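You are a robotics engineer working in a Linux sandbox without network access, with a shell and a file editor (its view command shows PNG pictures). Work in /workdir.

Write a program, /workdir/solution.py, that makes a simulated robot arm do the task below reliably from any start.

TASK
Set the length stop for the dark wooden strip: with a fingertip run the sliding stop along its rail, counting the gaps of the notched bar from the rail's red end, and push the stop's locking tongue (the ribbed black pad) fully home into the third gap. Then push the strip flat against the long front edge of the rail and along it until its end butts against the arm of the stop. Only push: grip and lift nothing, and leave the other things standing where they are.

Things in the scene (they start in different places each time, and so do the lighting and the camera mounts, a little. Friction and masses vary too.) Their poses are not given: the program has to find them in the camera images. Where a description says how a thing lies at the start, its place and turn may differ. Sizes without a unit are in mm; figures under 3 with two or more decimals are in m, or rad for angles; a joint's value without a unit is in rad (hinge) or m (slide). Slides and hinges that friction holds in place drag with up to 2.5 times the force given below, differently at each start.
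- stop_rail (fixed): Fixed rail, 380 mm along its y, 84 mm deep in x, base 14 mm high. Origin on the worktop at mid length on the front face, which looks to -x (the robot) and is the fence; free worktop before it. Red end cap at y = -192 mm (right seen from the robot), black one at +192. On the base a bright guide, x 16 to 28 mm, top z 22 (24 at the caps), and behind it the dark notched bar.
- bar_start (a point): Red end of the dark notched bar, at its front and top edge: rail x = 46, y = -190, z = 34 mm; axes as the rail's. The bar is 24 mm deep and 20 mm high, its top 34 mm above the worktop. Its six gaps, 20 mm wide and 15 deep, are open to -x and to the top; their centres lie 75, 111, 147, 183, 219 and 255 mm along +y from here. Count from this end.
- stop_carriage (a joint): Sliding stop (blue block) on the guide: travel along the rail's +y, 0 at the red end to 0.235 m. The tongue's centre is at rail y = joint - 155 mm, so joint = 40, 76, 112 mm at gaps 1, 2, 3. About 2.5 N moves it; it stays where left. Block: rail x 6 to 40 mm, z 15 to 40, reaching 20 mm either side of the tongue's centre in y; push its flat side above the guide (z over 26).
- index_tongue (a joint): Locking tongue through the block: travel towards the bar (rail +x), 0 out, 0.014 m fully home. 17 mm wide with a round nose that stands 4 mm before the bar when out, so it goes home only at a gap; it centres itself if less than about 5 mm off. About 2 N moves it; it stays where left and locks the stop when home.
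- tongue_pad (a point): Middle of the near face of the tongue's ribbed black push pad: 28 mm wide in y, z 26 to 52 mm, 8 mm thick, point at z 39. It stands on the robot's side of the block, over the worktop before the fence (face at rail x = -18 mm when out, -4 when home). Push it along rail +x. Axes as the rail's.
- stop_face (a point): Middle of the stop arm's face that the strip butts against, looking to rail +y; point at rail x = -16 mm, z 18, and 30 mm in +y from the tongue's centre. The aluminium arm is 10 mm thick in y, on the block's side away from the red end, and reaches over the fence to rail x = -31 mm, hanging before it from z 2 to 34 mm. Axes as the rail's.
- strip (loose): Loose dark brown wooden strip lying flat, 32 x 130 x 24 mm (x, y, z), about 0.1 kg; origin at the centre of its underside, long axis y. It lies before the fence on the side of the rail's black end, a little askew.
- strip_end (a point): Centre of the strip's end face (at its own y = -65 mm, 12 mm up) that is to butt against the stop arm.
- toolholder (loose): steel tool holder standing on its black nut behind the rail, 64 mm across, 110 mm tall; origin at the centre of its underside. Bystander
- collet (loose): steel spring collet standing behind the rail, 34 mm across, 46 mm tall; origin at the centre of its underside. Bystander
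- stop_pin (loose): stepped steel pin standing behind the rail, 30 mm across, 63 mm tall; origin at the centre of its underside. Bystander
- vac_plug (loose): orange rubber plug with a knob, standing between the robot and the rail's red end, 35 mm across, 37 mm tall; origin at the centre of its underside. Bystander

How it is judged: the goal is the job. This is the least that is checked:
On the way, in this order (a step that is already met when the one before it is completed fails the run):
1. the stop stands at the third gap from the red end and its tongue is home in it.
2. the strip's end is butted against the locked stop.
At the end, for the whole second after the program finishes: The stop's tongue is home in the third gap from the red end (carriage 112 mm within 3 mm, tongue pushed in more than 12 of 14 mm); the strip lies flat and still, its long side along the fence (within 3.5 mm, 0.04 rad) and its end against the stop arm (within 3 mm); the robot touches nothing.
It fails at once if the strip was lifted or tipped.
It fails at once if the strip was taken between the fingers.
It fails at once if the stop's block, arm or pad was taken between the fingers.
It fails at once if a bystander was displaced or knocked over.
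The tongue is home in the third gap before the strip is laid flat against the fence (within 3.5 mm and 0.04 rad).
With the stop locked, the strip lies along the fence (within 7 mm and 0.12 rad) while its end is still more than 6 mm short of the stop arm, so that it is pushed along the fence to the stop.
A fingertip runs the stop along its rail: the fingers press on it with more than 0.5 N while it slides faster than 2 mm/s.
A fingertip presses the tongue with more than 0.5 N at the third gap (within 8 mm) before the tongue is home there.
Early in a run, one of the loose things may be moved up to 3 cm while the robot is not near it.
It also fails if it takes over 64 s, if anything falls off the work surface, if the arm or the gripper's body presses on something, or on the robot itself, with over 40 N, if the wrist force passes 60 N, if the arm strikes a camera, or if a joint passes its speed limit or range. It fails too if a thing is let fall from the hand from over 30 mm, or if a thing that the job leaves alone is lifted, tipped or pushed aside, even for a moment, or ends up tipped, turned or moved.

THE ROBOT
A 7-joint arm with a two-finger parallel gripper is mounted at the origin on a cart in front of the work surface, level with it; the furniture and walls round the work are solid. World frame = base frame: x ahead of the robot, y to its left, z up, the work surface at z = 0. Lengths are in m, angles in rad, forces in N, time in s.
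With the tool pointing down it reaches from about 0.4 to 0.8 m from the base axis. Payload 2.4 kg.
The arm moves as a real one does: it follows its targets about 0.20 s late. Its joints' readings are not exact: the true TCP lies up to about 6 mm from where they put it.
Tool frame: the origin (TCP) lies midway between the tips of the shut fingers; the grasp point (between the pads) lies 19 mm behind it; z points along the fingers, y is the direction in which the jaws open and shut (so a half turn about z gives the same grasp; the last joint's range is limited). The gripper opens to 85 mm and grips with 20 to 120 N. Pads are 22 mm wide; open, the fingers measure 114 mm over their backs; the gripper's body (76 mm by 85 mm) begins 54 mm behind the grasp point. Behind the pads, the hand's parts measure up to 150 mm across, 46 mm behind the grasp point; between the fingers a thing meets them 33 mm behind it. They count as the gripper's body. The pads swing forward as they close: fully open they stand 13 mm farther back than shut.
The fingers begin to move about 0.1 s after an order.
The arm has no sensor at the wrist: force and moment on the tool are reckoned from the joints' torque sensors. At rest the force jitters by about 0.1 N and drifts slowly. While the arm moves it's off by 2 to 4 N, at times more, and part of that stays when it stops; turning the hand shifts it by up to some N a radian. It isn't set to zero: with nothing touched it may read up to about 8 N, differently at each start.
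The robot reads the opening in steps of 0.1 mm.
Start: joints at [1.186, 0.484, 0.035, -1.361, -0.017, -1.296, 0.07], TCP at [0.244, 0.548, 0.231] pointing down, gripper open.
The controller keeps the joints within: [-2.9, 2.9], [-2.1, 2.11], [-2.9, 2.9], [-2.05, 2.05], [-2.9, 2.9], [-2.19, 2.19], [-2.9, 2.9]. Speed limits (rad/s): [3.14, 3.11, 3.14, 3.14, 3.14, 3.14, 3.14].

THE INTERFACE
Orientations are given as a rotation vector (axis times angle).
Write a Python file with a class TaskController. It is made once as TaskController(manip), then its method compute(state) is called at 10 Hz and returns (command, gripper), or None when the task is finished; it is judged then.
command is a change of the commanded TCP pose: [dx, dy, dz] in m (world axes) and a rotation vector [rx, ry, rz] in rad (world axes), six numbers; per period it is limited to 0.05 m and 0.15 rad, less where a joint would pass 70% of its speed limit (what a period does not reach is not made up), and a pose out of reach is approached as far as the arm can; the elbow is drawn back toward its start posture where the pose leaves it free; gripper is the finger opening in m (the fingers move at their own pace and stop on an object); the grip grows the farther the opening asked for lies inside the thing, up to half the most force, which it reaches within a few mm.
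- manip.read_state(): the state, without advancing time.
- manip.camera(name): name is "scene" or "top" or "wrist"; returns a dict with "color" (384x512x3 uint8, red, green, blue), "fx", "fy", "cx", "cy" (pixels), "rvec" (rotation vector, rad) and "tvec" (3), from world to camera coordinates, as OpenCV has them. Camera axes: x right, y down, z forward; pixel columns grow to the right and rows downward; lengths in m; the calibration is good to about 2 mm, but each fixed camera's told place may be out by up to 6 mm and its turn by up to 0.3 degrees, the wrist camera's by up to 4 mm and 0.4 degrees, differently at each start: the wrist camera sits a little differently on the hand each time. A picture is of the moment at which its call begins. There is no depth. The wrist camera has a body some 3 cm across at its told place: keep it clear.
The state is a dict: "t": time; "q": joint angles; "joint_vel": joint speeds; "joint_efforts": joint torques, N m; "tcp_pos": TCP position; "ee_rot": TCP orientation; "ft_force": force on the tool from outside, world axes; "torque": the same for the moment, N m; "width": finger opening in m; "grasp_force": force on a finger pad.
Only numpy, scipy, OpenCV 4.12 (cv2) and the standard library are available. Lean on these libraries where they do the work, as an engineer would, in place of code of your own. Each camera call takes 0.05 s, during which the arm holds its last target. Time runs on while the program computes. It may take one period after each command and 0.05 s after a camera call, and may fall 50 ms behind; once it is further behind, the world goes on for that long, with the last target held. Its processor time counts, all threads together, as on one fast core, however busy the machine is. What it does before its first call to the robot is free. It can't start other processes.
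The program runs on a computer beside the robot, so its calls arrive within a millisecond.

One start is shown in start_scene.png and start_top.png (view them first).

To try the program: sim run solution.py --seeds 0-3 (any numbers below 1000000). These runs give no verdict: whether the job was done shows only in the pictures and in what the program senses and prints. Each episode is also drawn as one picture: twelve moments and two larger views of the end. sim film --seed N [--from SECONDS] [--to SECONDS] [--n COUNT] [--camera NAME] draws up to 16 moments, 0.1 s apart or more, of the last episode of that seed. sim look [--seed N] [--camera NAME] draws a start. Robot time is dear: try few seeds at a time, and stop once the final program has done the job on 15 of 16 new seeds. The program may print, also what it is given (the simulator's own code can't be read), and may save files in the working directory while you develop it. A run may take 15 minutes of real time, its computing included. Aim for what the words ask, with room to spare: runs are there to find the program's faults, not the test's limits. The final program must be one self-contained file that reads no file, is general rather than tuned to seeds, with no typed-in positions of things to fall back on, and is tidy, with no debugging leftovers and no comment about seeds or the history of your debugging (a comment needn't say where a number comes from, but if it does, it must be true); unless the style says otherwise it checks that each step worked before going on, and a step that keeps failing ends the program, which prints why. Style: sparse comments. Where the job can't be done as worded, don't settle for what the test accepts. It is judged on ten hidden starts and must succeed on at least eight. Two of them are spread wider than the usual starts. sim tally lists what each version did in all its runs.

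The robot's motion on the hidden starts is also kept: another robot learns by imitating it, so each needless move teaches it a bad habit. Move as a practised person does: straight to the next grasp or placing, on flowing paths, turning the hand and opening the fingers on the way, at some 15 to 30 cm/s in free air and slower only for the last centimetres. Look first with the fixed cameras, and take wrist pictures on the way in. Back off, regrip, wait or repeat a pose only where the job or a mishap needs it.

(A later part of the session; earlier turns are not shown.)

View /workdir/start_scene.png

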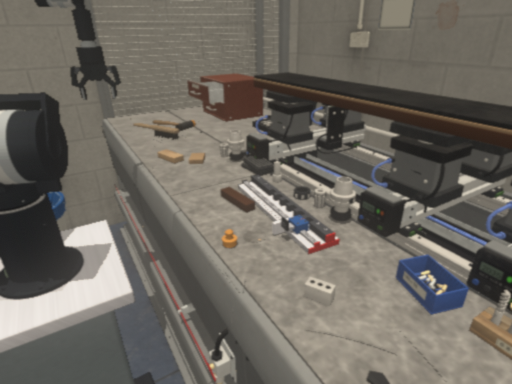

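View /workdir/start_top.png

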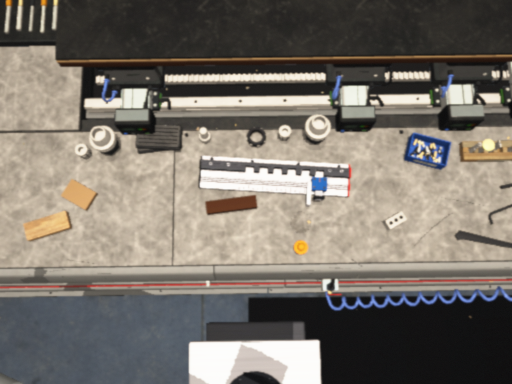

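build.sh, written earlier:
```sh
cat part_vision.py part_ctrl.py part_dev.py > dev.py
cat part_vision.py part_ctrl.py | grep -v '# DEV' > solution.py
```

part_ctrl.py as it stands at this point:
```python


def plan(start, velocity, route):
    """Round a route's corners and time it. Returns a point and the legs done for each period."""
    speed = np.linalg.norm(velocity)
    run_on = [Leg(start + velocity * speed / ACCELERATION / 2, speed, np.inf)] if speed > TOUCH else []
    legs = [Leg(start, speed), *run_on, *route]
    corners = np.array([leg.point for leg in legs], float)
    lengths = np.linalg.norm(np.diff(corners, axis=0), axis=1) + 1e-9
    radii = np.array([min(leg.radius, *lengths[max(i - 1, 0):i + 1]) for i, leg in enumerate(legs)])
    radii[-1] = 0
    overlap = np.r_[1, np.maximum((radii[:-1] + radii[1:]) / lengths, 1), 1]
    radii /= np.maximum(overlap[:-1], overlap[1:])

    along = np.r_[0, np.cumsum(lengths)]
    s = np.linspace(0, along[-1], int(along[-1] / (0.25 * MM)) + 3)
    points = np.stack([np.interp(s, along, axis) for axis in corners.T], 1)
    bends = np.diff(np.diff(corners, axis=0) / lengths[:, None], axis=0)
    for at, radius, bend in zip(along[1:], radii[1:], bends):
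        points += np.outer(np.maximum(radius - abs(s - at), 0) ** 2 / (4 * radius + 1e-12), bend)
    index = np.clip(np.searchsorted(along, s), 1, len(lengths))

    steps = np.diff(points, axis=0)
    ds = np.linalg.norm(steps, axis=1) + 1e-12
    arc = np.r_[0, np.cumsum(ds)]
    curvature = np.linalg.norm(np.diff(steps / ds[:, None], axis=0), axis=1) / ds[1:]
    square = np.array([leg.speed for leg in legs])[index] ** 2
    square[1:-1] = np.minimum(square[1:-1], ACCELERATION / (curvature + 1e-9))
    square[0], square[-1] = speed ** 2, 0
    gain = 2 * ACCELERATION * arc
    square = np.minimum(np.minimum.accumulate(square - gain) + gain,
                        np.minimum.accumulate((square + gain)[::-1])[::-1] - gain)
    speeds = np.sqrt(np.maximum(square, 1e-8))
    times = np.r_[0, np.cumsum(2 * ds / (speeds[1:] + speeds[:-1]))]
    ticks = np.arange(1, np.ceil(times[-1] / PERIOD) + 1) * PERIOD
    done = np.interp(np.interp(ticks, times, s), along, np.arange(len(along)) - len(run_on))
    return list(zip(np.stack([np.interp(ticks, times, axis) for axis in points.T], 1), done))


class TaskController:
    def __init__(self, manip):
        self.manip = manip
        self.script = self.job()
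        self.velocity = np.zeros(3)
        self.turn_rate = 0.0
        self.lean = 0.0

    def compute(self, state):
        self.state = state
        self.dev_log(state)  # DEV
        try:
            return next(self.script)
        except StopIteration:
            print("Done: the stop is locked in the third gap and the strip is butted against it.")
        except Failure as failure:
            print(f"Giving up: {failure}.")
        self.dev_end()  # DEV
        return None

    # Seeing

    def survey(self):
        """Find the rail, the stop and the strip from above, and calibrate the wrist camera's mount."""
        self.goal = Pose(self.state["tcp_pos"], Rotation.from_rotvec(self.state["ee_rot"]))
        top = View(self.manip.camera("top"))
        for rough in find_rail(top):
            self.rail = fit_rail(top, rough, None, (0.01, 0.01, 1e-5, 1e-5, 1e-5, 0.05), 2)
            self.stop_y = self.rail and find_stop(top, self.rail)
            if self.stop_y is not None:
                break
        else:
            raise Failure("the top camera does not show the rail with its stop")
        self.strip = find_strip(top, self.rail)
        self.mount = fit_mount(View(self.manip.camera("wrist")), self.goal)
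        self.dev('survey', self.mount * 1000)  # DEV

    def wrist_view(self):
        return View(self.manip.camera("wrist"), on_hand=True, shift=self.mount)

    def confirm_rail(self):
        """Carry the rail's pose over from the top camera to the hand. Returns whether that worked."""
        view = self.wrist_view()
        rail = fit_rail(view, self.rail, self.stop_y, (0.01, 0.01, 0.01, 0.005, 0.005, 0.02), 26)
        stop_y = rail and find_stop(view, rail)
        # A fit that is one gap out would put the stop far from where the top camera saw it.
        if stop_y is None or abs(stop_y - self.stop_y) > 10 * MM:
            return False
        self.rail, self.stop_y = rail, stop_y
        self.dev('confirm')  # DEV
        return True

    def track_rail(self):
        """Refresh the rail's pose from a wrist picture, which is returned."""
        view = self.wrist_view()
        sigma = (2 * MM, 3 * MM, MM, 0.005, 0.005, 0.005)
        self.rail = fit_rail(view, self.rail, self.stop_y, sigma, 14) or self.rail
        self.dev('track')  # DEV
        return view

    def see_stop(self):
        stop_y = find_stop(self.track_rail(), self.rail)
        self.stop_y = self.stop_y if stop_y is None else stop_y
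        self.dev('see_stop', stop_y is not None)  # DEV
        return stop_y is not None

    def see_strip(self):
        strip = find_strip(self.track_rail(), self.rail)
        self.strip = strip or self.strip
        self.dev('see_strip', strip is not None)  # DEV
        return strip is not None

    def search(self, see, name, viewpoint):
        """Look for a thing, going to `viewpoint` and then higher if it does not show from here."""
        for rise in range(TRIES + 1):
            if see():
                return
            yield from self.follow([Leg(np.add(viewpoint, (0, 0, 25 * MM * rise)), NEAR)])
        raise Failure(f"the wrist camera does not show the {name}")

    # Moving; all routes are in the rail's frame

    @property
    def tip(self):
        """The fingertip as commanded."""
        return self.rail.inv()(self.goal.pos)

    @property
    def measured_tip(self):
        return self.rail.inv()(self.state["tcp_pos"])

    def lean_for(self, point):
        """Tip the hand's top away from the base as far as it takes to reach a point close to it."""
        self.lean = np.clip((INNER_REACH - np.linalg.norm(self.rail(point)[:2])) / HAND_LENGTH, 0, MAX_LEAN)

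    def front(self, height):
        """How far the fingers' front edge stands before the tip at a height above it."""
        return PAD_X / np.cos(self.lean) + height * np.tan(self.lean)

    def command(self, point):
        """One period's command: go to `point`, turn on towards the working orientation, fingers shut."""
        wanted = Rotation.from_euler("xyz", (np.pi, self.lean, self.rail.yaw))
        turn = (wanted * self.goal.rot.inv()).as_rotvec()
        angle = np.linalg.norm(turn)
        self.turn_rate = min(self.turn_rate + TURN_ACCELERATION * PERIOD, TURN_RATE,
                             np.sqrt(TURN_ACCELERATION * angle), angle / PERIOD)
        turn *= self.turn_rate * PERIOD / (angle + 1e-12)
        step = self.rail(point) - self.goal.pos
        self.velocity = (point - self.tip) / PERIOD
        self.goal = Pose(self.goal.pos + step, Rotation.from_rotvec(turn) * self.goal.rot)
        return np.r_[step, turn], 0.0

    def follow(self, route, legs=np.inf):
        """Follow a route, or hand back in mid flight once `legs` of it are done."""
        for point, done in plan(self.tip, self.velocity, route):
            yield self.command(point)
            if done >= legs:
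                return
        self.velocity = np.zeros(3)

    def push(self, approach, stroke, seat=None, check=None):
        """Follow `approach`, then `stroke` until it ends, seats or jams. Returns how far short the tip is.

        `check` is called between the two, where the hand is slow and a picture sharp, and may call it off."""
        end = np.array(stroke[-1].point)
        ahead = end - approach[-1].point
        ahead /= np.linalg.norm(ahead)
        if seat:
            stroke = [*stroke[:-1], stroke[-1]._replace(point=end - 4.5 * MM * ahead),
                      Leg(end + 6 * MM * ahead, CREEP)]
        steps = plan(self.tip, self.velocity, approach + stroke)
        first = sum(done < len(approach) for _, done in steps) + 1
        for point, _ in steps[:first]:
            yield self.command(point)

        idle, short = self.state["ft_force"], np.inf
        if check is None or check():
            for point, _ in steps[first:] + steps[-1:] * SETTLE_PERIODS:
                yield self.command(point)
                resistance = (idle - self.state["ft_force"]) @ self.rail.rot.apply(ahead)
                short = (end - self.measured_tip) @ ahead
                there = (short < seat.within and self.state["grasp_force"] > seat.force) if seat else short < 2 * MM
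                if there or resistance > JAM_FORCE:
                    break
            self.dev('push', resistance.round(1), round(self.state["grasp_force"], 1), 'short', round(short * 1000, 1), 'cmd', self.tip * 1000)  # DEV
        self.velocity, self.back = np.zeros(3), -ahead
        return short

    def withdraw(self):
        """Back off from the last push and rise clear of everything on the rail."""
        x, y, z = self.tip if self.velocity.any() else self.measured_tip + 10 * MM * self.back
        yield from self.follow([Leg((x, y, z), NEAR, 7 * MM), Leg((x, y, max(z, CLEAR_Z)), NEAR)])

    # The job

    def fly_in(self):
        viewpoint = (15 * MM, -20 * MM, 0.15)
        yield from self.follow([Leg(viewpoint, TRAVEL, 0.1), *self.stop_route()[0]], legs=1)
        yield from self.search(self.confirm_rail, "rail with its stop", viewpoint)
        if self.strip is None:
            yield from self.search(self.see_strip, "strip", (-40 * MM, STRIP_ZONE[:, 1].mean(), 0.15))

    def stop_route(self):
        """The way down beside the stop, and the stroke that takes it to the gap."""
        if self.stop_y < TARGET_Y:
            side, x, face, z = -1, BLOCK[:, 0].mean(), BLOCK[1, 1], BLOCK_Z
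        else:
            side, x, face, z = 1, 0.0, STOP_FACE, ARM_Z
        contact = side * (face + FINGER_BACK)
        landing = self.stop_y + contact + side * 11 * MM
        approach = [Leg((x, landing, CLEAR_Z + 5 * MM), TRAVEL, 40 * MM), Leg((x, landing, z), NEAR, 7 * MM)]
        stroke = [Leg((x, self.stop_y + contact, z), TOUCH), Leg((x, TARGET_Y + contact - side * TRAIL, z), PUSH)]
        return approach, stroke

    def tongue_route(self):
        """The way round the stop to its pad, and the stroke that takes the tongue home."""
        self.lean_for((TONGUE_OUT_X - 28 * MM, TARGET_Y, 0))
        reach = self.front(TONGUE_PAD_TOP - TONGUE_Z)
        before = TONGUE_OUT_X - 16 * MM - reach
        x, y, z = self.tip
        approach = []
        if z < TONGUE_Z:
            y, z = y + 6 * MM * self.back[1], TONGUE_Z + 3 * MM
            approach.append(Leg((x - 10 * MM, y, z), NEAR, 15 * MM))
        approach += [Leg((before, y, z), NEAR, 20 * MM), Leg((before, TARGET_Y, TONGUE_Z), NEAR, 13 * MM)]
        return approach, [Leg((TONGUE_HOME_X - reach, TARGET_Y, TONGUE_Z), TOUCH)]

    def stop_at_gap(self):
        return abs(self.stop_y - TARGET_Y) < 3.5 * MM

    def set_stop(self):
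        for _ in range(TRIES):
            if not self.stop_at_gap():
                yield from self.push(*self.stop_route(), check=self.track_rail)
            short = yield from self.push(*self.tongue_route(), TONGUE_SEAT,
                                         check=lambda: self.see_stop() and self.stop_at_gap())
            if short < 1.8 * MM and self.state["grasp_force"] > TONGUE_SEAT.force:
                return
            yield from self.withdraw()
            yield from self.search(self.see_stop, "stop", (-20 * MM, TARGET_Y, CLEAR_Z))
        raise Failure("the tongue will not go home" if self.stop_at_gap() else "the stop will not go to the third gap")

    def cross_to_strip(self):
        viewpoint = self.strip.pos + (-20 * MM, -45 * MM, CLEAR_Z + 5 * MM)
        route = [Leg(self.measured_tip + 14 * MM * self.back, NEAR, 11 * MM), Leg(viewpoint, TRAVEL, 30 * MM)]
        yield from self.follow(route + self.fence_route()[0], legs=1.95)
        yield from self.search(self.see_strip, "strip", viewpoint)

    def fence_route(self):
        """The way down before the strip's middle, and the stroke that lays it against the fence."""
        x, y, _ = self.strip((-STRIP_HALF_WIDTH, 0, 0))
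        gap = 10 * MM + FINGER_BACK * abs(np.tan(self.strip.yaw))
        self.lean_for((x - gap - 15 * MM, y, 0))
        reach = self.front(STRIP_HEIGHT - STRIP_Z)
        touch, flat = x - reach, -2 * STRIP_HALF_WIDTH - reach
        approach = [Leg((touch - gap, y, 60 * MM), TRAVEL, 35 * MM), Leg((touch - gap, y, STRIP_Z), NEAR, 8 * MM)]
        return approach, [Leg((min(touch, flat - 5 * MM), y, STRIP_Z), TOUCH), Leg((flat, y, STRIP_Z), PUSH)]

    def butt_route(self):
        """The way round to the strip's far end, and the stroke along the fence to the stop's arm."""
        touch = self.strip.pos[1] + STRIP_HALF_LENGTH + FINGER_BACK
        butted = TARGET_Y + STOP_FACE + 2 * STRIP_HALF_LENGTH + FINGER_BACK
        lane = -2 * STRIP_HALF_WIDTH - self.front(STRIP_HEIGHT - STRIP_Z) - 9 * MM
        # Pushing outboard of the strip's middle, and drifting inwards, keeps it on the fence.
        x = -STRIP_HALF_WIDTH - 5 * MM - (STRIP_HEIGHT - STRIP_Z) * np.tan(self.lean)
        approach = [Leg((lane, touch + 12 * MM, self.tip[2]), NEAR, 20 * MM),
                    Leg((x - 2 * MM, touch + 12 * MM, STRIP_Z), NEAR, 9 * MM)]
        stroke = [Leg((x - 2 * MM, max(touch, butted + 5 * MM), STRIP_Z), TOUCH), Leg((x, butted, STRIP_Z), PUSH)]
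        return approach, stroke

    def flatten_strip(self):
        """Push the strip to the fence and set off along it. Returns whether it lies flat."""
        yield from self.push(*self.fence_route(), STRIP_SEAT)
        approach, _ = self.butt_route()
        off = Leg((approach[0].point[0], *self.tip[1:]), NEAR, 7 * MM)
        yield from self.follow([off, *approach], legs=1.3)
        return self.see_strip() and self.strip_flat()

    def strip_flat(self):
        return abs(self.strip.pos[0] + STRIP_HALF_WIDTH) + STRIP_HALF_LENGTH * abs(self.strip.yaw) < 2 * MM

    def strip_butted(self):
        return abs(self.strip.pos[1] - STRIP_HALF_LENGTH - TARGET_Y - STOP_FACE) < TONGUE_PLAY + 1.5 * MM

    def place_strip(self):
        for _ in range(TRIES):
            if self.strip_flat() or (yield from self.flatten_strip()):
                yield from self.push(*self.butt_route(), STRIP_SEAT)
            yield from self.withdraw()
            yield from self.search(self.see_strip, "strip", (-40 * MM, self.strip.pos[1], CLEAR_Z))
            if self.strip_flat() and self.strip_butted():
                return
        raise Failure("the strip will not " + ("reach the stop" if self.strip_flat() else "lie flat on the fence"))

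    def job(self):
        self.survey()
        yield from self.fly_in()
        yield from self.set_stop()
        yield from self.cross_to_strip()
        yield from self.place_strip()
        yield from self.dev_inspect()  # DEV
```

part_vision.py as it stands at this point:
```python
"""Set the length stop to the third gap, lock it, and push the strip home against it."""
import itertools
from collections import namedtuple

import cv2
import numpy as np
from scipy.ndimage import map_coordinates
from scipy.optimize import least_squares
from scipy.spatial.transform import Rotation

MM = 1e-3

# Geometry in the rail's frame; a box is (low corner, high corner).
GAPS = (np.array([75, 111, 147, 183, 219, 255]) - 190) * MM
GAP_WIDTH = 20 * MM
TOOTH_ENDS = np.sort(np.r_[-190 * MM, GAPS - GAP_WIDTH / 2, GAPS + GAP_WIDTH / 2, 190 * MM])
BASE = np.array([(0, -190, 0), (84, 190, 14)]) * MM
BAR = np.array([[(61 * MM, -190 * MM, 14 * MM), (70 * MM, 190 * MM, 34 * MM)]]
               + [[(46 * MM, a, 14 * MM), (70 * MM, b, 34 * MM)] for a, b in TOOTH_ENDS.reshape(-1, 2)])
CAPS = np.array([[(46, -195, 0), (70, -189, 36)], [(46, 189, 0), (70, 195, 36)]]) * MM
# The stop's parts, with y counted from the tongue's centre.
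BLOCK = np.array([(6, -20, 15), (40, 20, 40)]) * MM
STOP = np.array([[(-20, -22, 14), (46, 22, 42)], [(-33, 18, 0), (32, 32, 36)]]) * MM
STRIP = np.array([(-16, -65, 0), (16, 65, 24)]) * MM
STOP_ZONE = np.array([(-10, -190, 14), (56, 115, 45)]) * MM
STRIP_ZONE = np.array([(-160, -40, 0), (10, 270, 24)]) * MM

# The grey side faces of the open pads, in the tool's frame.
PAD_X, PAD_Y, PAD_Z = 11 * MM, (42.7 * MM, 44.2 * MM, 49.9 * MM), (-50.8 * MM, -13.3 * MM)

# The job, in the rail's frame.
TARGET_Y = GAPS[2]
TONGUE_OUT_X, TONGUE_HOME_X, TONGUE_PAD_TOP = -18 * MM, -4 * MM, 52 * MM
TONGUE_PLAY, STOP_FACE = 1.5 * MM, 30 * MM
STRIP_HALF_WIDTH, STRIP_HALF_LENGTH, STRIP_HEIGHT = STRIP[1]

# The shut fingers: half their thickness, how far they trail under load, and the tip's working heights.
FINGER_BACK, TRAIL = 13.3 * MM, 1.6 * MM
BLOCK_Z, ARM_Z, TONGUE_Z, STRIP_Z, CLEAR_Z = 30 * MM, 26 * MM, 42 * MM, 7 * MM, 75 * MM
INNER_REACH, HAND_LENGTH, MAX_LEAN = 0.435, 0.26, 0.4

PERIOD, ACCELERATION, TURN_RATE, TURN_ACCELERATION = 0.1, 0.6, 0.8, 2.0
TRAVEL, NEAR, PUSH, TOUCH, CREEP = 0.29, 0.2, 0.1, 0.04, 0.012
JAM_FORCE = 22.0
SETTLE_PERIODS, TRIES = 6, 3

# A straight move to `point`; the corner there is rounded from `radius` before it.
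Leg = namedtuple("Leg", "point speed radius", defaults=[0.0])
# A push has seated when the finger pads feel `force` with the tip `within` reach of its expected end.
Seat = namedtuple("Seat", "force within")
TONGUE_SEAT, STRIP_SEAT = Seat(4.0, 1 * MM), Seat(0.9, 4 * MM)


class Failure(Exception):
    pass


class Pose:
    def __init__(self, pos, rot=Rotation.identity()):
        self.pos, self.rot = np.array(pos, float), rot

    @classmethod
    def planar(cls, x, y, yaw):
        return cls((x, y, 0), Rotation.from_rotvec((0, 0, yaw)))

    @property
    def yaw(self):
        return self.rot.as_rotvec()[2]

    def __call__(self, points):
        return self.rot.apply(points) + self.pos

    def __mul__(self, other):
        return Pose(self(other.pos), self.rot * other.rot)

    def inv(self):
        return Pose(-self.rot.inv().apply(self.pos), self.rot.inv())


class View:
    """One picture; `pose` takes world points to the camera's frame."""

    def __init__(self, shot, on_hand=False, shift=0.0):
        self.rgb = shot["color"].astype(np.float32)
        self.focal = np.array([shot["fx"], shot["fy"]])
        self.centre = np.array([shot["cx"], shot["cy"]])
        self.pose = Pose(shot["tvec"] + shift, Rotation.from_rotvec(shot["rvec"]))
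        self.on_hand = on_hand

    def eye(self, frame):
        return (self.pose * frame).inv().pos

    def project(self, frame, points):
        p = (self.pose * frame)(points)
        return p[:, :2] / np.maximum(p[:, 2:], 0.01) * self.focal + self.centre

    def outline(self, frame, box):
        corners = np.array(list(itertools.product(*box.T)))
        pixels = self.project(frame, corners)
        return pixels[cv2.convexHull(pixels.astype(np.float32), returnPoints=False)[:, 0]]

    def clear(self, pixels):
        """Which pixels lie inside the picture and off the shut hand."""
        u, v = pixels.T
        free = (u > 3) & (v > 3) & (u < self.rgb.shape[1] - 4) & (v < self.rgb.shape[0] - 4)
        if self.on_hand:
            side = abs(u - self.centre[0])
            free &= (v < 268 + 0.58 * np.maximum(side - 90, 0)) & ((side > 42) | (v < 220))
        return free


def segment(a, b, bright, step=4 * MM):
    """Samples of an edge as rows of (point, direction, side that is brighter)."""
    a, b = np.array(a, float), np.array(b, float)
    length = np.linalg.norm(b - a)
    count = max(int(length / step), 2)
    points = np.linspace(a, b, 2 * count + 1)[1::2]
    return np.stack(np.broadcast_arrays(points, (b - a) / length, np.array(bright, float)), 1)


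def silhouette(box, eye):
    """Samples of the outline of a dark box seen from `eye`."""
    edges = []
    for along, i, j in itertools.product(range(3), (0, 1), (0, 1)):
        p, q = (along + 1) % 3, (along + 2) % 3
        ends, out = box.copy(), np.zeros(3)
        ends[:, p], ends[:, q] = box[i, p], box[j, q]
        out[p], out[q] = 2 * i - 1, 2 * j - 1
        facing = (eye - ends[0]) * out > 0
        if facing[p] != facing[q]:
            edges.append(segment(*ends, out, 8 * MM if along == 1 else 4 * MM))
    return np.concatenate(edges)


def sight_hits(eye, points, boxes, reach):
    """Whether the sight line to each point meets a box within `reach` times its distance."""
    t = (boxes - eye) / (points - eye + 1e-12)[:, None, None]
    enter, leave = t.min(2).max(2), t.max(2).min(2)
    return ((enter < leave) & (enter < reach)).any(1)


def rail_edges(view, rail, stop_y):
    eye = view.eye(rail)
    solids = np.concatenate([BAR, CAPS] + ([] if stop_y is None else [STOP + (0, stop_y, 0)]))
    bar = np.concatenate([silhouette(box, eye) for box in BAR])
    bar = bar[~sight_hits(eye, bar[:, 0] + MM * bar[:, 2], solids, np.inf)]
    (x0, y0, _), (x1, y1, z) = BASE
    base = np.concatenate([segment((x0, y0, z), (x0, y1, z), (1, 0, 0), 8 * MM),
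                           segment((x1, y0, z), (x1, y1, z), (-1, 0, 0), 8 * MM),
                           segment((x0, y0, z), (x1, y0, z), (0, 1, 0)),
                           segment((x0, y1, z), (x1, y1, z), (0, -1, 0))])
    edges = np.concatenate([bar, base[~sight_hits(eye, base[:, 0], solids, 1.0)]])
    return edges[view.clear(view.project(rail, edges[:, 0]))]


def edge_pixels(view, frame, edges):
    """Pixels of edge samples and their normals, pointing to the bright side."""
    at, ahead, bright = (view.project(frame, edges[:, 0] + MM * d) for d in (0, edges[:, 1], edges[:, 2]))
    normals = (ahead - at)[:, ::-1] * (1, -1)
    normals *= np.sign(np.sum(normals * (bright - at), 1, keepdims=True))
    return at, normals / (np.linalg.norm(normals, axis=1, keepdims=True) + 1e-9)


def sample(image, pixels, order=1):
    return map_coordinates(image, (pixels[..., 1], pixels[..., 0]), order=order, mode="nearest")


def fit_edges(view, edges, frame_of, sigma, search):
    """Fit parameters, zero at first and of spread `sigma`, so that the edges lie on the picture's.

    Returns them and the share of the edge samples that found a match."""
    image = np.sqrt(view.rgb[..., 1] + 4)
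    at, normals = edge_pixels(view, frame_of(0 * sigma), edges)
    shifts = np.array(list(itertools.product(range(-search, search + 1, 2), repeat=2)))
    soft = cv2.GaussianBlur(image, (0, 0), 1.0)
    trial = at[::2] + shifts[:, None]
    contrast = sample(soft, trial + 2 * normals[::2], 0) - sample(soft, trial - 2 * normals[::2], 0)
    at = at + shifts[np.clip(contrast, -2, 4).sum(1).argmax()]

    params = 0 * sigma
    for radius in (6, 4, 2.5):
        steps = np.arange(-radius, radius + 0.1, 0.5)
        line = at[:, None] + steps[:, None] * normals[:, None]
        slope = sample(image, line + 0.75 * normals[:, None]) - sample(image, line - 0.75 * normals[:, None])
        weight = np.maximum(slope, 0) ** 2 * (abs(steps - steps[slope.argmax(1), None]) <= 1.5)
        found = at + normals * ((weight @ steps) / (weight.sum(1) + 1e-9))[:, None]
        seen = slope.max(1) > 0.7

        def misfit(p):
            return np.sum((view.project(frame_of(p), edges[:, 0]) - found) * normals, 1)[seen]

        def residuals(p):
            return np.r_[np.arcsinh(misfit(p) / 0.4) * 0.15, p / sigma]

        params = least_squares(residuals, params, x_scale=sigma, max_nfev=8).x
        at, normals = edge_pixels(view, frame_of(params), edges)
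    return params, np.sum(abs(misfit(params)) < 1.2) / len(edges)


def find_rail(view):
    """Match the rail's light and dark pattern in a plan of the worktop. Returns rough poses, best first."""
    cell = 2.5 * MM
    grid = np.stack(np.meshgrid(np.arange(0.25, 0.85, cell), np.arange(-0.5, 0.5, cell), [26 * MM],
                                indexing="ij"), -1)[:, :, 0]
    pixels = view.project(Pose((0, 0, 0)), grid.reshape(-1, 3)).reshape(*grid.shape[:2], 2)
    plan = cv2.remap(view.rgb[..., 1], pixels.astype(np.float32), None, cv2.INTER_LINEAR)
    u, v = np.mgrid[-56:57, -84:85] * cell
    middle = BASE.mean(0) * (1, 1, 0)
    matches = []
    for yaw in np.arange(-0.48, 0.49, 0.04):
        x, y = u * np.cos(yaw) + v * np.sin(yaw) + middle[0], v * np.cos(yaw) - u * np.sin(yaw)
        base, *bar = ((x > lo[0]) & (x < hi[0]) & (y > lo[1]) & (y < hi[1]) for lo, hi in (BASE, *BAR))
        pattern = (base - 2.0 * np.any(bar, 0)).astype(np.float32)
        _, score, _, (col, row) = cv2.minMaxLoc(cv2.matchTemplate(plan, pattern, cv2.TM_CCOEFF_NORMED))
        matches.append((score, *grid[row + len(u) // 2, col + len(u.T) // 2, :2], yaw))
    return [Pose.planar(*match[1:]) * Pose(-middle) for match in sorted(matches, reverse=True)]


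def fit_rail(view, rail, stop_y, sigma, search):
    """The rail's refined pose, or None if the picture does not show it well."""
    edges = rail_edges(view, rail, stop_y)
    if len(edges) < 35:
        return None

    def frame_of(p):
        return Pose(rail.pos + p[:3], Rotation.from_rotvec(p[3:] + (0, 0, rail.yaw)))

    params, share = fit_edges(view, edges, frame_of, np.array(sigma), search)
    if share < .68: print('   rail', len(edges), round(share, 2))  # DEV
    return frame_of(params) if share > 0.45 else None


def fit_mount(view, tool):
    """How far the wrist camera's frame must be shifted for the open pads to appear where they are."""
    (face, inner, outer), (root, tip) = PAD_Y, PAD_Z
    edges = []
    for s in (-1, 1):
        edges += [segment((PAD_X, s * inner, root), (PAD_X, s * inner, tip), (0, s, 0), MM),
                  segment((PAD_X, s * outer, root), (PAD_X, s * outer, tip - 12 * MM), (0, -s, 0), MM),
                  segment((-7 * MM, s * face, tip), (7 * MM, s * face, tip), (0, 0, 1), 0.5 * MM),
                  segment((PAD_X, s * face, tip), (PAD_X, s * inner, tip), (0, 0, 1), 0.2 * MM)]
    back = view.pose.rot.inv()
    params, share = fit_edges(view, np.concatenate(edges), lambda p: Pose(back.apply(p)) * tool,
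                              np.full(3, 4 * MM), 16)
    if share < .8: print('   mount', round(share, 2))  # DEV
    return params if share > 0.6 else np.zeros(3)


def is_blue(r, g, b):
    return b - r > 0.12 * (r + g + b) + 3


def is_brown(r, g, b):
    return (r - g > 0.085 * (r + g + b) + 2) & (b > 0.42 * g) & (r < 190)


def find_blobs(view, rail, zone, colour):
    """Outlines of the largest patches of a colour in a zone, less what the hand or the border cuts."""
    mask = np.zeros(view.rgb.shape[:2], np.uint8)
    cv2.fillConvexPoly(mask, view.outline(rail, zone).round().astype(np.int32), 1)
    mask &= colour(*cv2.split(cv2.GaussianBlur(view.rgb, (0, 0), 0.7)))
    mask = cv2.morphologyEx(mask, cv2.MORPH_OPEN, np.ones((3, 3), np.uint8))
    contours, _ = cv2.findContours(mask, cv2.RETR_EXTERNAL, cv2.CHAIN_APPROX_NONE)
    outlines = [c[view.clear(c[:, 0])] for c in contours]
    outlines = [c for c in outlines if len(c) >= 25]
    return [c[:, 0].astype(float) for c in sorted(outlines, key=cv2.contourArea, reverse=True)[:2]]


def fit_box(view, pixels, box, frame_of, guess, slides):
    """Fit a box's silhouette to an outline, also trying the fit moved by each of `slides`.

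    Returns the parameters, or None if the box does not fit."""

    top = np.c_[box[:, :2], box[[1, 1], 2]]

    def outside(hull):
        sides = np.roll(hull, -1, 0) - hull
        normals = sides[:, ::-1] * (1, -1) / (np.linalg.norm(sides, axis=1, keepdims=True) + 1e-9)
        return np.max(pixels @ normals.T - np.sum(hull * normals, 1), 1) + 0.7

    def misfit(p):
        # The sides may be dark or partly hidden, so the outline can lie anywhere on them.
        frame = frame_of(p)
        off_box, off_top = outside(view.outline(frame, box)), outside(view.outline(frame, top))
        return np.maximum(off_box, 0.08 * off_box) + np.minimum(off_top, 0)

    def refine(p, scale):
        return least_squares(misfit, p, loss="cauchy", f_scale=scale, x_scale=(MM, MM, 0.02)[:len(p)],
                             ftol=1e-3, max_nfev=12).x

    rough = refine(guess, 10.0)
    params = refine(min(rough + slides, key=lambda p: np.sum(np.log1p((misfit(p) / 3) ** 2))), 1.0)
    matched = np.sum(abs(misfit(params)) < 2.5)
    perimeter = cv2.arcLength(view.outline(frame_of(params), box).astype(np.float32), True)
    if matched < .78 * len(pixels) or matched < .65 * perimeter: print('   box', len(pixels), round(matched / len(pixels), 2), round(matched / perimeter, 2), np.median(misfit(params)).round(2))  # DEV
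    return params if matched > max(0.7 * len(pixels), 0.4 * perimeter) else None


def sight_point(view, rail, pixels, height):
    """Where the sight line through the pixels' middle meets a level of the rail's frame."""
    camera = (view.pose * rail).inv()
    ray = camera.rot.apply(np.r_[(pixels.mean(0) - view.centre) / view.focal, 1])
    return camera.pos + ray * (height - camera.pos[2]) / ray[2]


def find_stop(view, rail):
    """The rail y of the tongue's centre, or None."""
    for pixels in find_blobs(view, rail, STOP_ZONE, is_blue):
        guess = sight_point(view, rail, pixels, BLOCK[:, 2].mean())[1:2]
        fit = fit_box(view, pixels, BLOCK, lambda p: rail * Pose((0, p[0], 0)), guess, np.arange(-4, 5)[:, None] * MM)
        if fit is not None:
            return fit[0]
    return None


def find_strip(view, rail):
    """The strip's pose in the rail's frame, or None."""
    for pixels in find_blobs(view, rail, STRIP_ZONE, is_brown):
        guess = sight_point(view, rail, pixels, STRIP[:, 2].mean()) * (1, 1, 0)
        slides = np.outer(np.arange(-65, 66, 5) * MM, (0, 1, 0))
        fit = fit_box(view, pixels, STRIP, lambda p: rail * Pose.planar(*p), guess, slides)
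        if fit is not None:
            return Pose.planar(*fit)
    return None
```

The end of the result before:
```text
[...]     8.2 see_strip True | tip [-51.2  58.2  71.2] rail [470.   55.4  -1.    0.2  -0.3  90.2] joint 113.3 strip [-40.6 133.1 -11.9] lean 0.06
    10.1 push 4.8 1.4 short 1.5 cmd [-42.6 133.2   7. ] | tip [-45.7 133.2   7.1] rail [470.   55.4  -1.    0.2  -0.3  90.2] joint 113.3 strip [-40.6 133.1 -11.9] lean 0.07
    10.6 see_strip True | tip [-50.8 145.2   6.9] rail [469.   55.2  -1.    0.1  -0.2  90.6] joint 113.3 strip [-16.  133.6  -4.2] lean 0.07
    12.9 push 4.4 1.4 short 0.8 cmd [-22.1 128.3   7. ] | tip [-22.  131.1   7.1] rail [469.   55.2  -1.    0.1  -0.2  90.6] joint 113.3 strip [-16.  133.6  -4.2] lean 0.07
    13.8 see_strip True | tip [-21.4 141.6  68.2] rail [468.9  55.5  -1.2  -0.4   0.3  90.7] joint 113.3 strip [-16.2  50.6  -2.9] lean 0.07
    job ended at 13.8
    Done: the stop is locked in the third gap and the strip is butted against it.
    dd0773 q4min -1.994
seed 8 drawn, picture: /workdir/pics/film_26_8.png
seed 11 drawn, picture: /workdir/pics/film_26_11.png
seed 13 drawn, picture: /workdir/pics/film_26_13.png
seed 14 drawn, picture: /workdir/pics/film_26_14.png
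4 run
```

```bash
cd /workdir; python3 - <<'E'
def rep(a,b):
    global s
    assert s.count(a)==1,(s.count(a),a)
    s=s.replace(a,b)
s=open('part_ctrl.py').read()
rep('''        x, y, _ = self.strip((-STRIP_HALF_WIDTH, 0, 0))
''','''        x, y, _ = self.strip((-STRIP_HALF_WIDTH, 0, 0))
        y = min(y, BASE[1, 1] - 20 * MM)
''')
rep('''        return approach, [Leg((min(touch, flat - 5 * MM), y, STRIP_Z), TOUCH), Leg((flat, y, STRIP_Z), PUSH)]
''','''        # A strip that lies close to the stop's arm is carried away from it on the way in.
        drift = max(min(RUN_UP - self.strip_short(), 0.35 * (flat - touch)), 0)
        return approach, [Leg((min(touch, flat - 6 * MM), y, STRIP_Z), TOUCH), Leg((flat, y + drift, STRIP_Z), PUSH)]
''')
rep('''    def strip_butted(self):
        return abs(self.strip.pos[1] - STRIP_HALF_LENGTH - TARGET_Y - STOP_FACE) < TONGUE_PLAY + 1.5 * MM
''','''    def strip_short(self):
        return self.strip.pos[1] - STRIP_HALF_LENGTH - TARGET_Y - STOP_FACE
''')
rep("self.strip_flat() and self.strip_butted():","self.strip_flat() and abs(self.strip_short()) < TONGUE_PLAY + 1.5 * MM:")
rep("butted + 5 * MM","butted + 6 * MM")
open('part_ctrl.py','w').write(s)
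s=open('part_vision.py').read()
rep("13.3 * MM, 1.6 * MM","13.3 * MM, 1.3 * MM")
rep("0.1, 0.6, 0.8, 2.0","0.1, 0.6, 0.9, 2.0")
rep("TONGUE_PLAY, STOP_FACE = 1.5 * MM, 30 * MM","TONGUE_PLAY, STOP_FACE, RUN_UP = 1.5 * MM, 30 * MM, 14 * MM")
open('part_vision.py','w').write(s)
E
sh build.sh
# A: large lean + strip estimate stale by 3 cm
(cat dev.py; cat <<'E'
INNER_REACH = 0.5
INSPECT = True
_c = TaskController.cross_to_strip
def c(s):
    s.strip = Pose(s.strip.pos + (.015, -.028, 0), s.strip.rot)
    yield from _c(s)
TaskController.cross_to_strip = c
E
) > stressA.py
# B: stop overshoots by 8 mm first time, drift forced, stale strip the other way
(cat dev.py; cat <<'E'
RUN_UP = 0.2
INSPECT = True
_s = TaskController.stop_route
def sr(s):
    a, st = _s(s)
    if s.state['t'] < 5: st[-1] = st[-1]._replace(point=np.add(st[-1].point, (0, .008, 0)))
    return a, st
TaskController.stop_route = sr
_c = TaskController.cross_to_strip
def c(s):
    s.strip = Pose(s.strip.pos + (.015, .028, 0), s.strip.rot)
    yield from _c(s)
TaskController.cross_to_strip = c
E
) > stressB.py
sim run stressA.py --seeds 12 | cut -c1-210; sim run stressB.py --seeds 3 | cut -c1-210
```

```text
seed 12: ran (17.16 s, 0.06 s of it while the program computed)
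  peaks (forces smoothed over 0.04 s; joint_speed as a share of its limit): {'wrist_N': 11.97, 'joint_speed': 0.24}
  printed:
    0.0 survey [ 0.8 -1.  -3.1] | tip [-265.6  518.9  231.2] rail [ 455.7    5.1   -0.    -0.    -0.  -101.2] joint 19.3 strip [-47.4 129.  155. ] lean 0.00
    2.6 confirm | tip [ -9.7  23.3 153.9] rail [ 455.6   -2.    -0.7   -0.4   -0.2 -116.2] joint 19.9 strip [-47.4 129.  155. ] lean 0.00
    3.6 track | tip [  20.7 -178.7   51.1] rail [ 457.9   -2.2   -0.9    0.5    0.4 -115.7] joint 19.9 strip [-47.4 129.  155. ] lean 0.00
    5.2 push 3.9 2.2 short 1.8 cmd [ 23. -75.  30.] | tip [ 22.  -76.8  29.9] rail [ 457.9   -2.2   -0.9    0.5    0.4 -115.7] joint 19.9 strip [-47.4 129.  155. ] lean 0.00
    6.2 see_stop True | tip [-45.6 -58.6  42.8] rail [ 457.    -2.9   -0.6   -0.4   -0.8 -116.1] joint 112.4 strip [-47.4 129.  155. ] lean 0.35
    7.5 push 10.0 5.2 short 0.4 cmd [-15.1 -43.   42. ] | tip [-19.8 -42.7  42.1] rail [ 457.    -2.9   -0.6   -0.4   -0.8 -116.1] joint 112.4 strip [-47.4 129.  155. ] lean 0.35
    8.4 see_strip True | tip [-44.9  30.5  69.2] rail [ 455.9   -2.9   -0.5   -0.1   -0.5 -115.9] joint 112.4 strip [-45.7 127.4 154.3] lean 0.36
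    10.4 push 4.9 1.9 short 1.8 cmd [-48.8 125.    7. ] | tip [-52.2 125.    7.1] rail [ 455.9   -2.9   -0.5   -0.1   -0.5 -115.9] joint 112.4 strip [-45.7 127.4 154.3] lean 0.37
    10.9 see_strip True | tip [-56.5 137.3   6.9] rail [ 454.3   -3.2   -0.5   -0.6   -0.4 -115.7] joint 112.4 strip [-15.9 125.3  -4.9] lean 0.37
    13.1 push 4.1 1.6 short 1.4 cmd [-27.5 128.6   7. ] | tip [-27.5 131.7   7.1] rail [ 454.3   -3.2   -0.5   -0.6   -0.4 -115.7] joint 112.4 strip [-15.9 125.3  -4.9] lean 0.37
    14.0 see_strip True | tip [-26.3 141.6  68.2] rail [ 453.8   -2.6   -0.9   -1.6    0.8 -115.7] joint 112.4 strip [-16.   50.5   1.8] lean 0.37
    job ended at 14.0
    15.8 see_stop True | tip [-32.    0.1  75.5] rail [ 455.8   -2.6   -1.3   -0.     1.  -115.9] joint 111.4 strip [-16.   50.5   1.8] lean 0.00
    15.8 see_strip True | tip [-32.    0.1  75.7] rail [ 455.9   -2.6   -1.5    0.     0.6 -115.9] joint 111.4 strip [-15.9  51.2  -0.5] lean 0.00
    Done: the stop is locked in the third gap and the strip is butted against it.
    a5f3c2 q4min -2.018
seed 12 drawn, picture: /workdir/pics/film_27_12.png
1 run
seed 3: ran (22.08 s, 0.13 s of it while the program computed)
  peaks (forces smoothed over 0.04 s; joint_speed as a share of its limit): {'wrist_N': 14.9, 'joint_speed': 0.21}
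  printed:
    0.0 survey [ 1.3 -0.3 -2.1] | tip [-259.2  606.6  231.2] rail [519.4 -51.2   0.   -0.   -0.   27. ] joint 4.5 strip [-43.7 118.5  95.7] lean 0.00
    2.9 confirm | tip [ -2.6   5.6 151.6] rail [518.9 -50.4  -0.6  -0.2   0.3   7.6] joint 6.0 strip [-43.7 118.5  95.7] lean 0.00
    3.9 track | tip [  21.9 -191.7   49.2] rail [520.7 -50.4  -0.8   0.6   0.5   7.2] joint 6.0 strip [-43.7 118.5  95.7] lean 0.00
    6.0 push 7.5 2.9 short 1.9 cmd [ 23. -67.  30.] | tip [ 21.3 -68.9  29.7] rail [520.7 -50.4  -0.8   0.6   0.5   7.2] joint 6.0 strip [-43.7 118.5  95.7] lean 0.00
    7.0 see_stop True | tip [-40.7 -52.5  43.9] rail [519.5 -51.   -1.4   0.8   0.4   6.4] joint 119.3 strip [-43.7 118.5  95.7] lean 0.00
    7.7 see_stop True | tip [-50.9 -52.5  67.5] rail [519.7 -51.1  -1.3  -0.6   0.4   6.8] joint 119.2 strip [-43.7 118.5  95.7] lean 0.00
    9.8 push 5.9 5.1 short 1.9 cmd [ 0. -1. 26.] | tip [ 0.3  0.9 26.5] rail [518.8 -50.6  -1.3   0.2   0.5   7.4] joint 119.2 strip [-43.7 118.5  95.7] lean 0.00
    10.8 see_stop True | tip [-44.2 -30.7  43. ] rail [519.5 -51.1  -1.4   0.2   0.8   6.9] joint 113.7 strip [-43.7 118.5  95.7] lean 0.00
    12.1 push 9.3 4.4 short 0.1 cmd [-11.1 -43.   42. ] | tip [-15.1 -42.7  41.9] rail [519.5 -51.1  -1.4   0.2   0.8   6.9] joint 113.7 strip [-43.7 118.5  95.7] lean 0.00
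    13.1 see_strip True | tip [-40.4  63.2  70.4] rail [518.3 -50.8  -1.4   0.7  -0.4   6.9] joint 113.7 strip [-42.7 119.   94.6] lean 0.00
    15.3 push 6.6 2.7 short 0.9 cmd [-40.3 127.4   7. ] | tip [-43.9 126.5   7. ] rail [518.3 -50.8  -1.4   0.7  -0.4   6.9] joint 113.7 strip [-42.7 119.   94.6] lean 0.00
    15.8 see_strip True | tip [-50.  139.3   6.6] rail [518.  -51.1  -1.3   0.4   0.    7.6] joint 113.7 strip [-16.2 126.    2. ] lean 0.00
    18.0 push 7.7 3.3 short 2.0 cmd [-21.  128.6   7. ] | tip [-20.9 132.3   7.1] rail [518.  -51.1  -1.3   0.4   0.    7.6] joint 113.7 strip [-16.2 126.    2. ] lean 0.00
    18.9 see_strip True | tip [-19.7 142.1  67.5] rail [517.5 -50.8  -1.3  -0.2   0.9   7.4] joint 113.7 strip [-15.9  52.6  -0.6] lean 0.00
    job ended at 18.9
    20.7 see_stop True | tip [-31.5   0.1  75.4] rail [518.8 -51.1  -1.4   0.3   1.1   7.1] joint 113.2 strip [-15.9  52.6  -0.6] lean 0.00
    20.7 see_strip True | tip [-31.5   0.   75.5] rail [518.8 -51.1  -1.5   0.4   1.1   7.3] joint 113.2 strip [-15.9  53.1  -1.5] lean 0.00
    Done: the stop is locked in the third gap and the strip is butted against it.
    4615b2 q4min -2.009
seed 3 drawn, picture: /workdir/pics/film_28_3.png
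1 run
```

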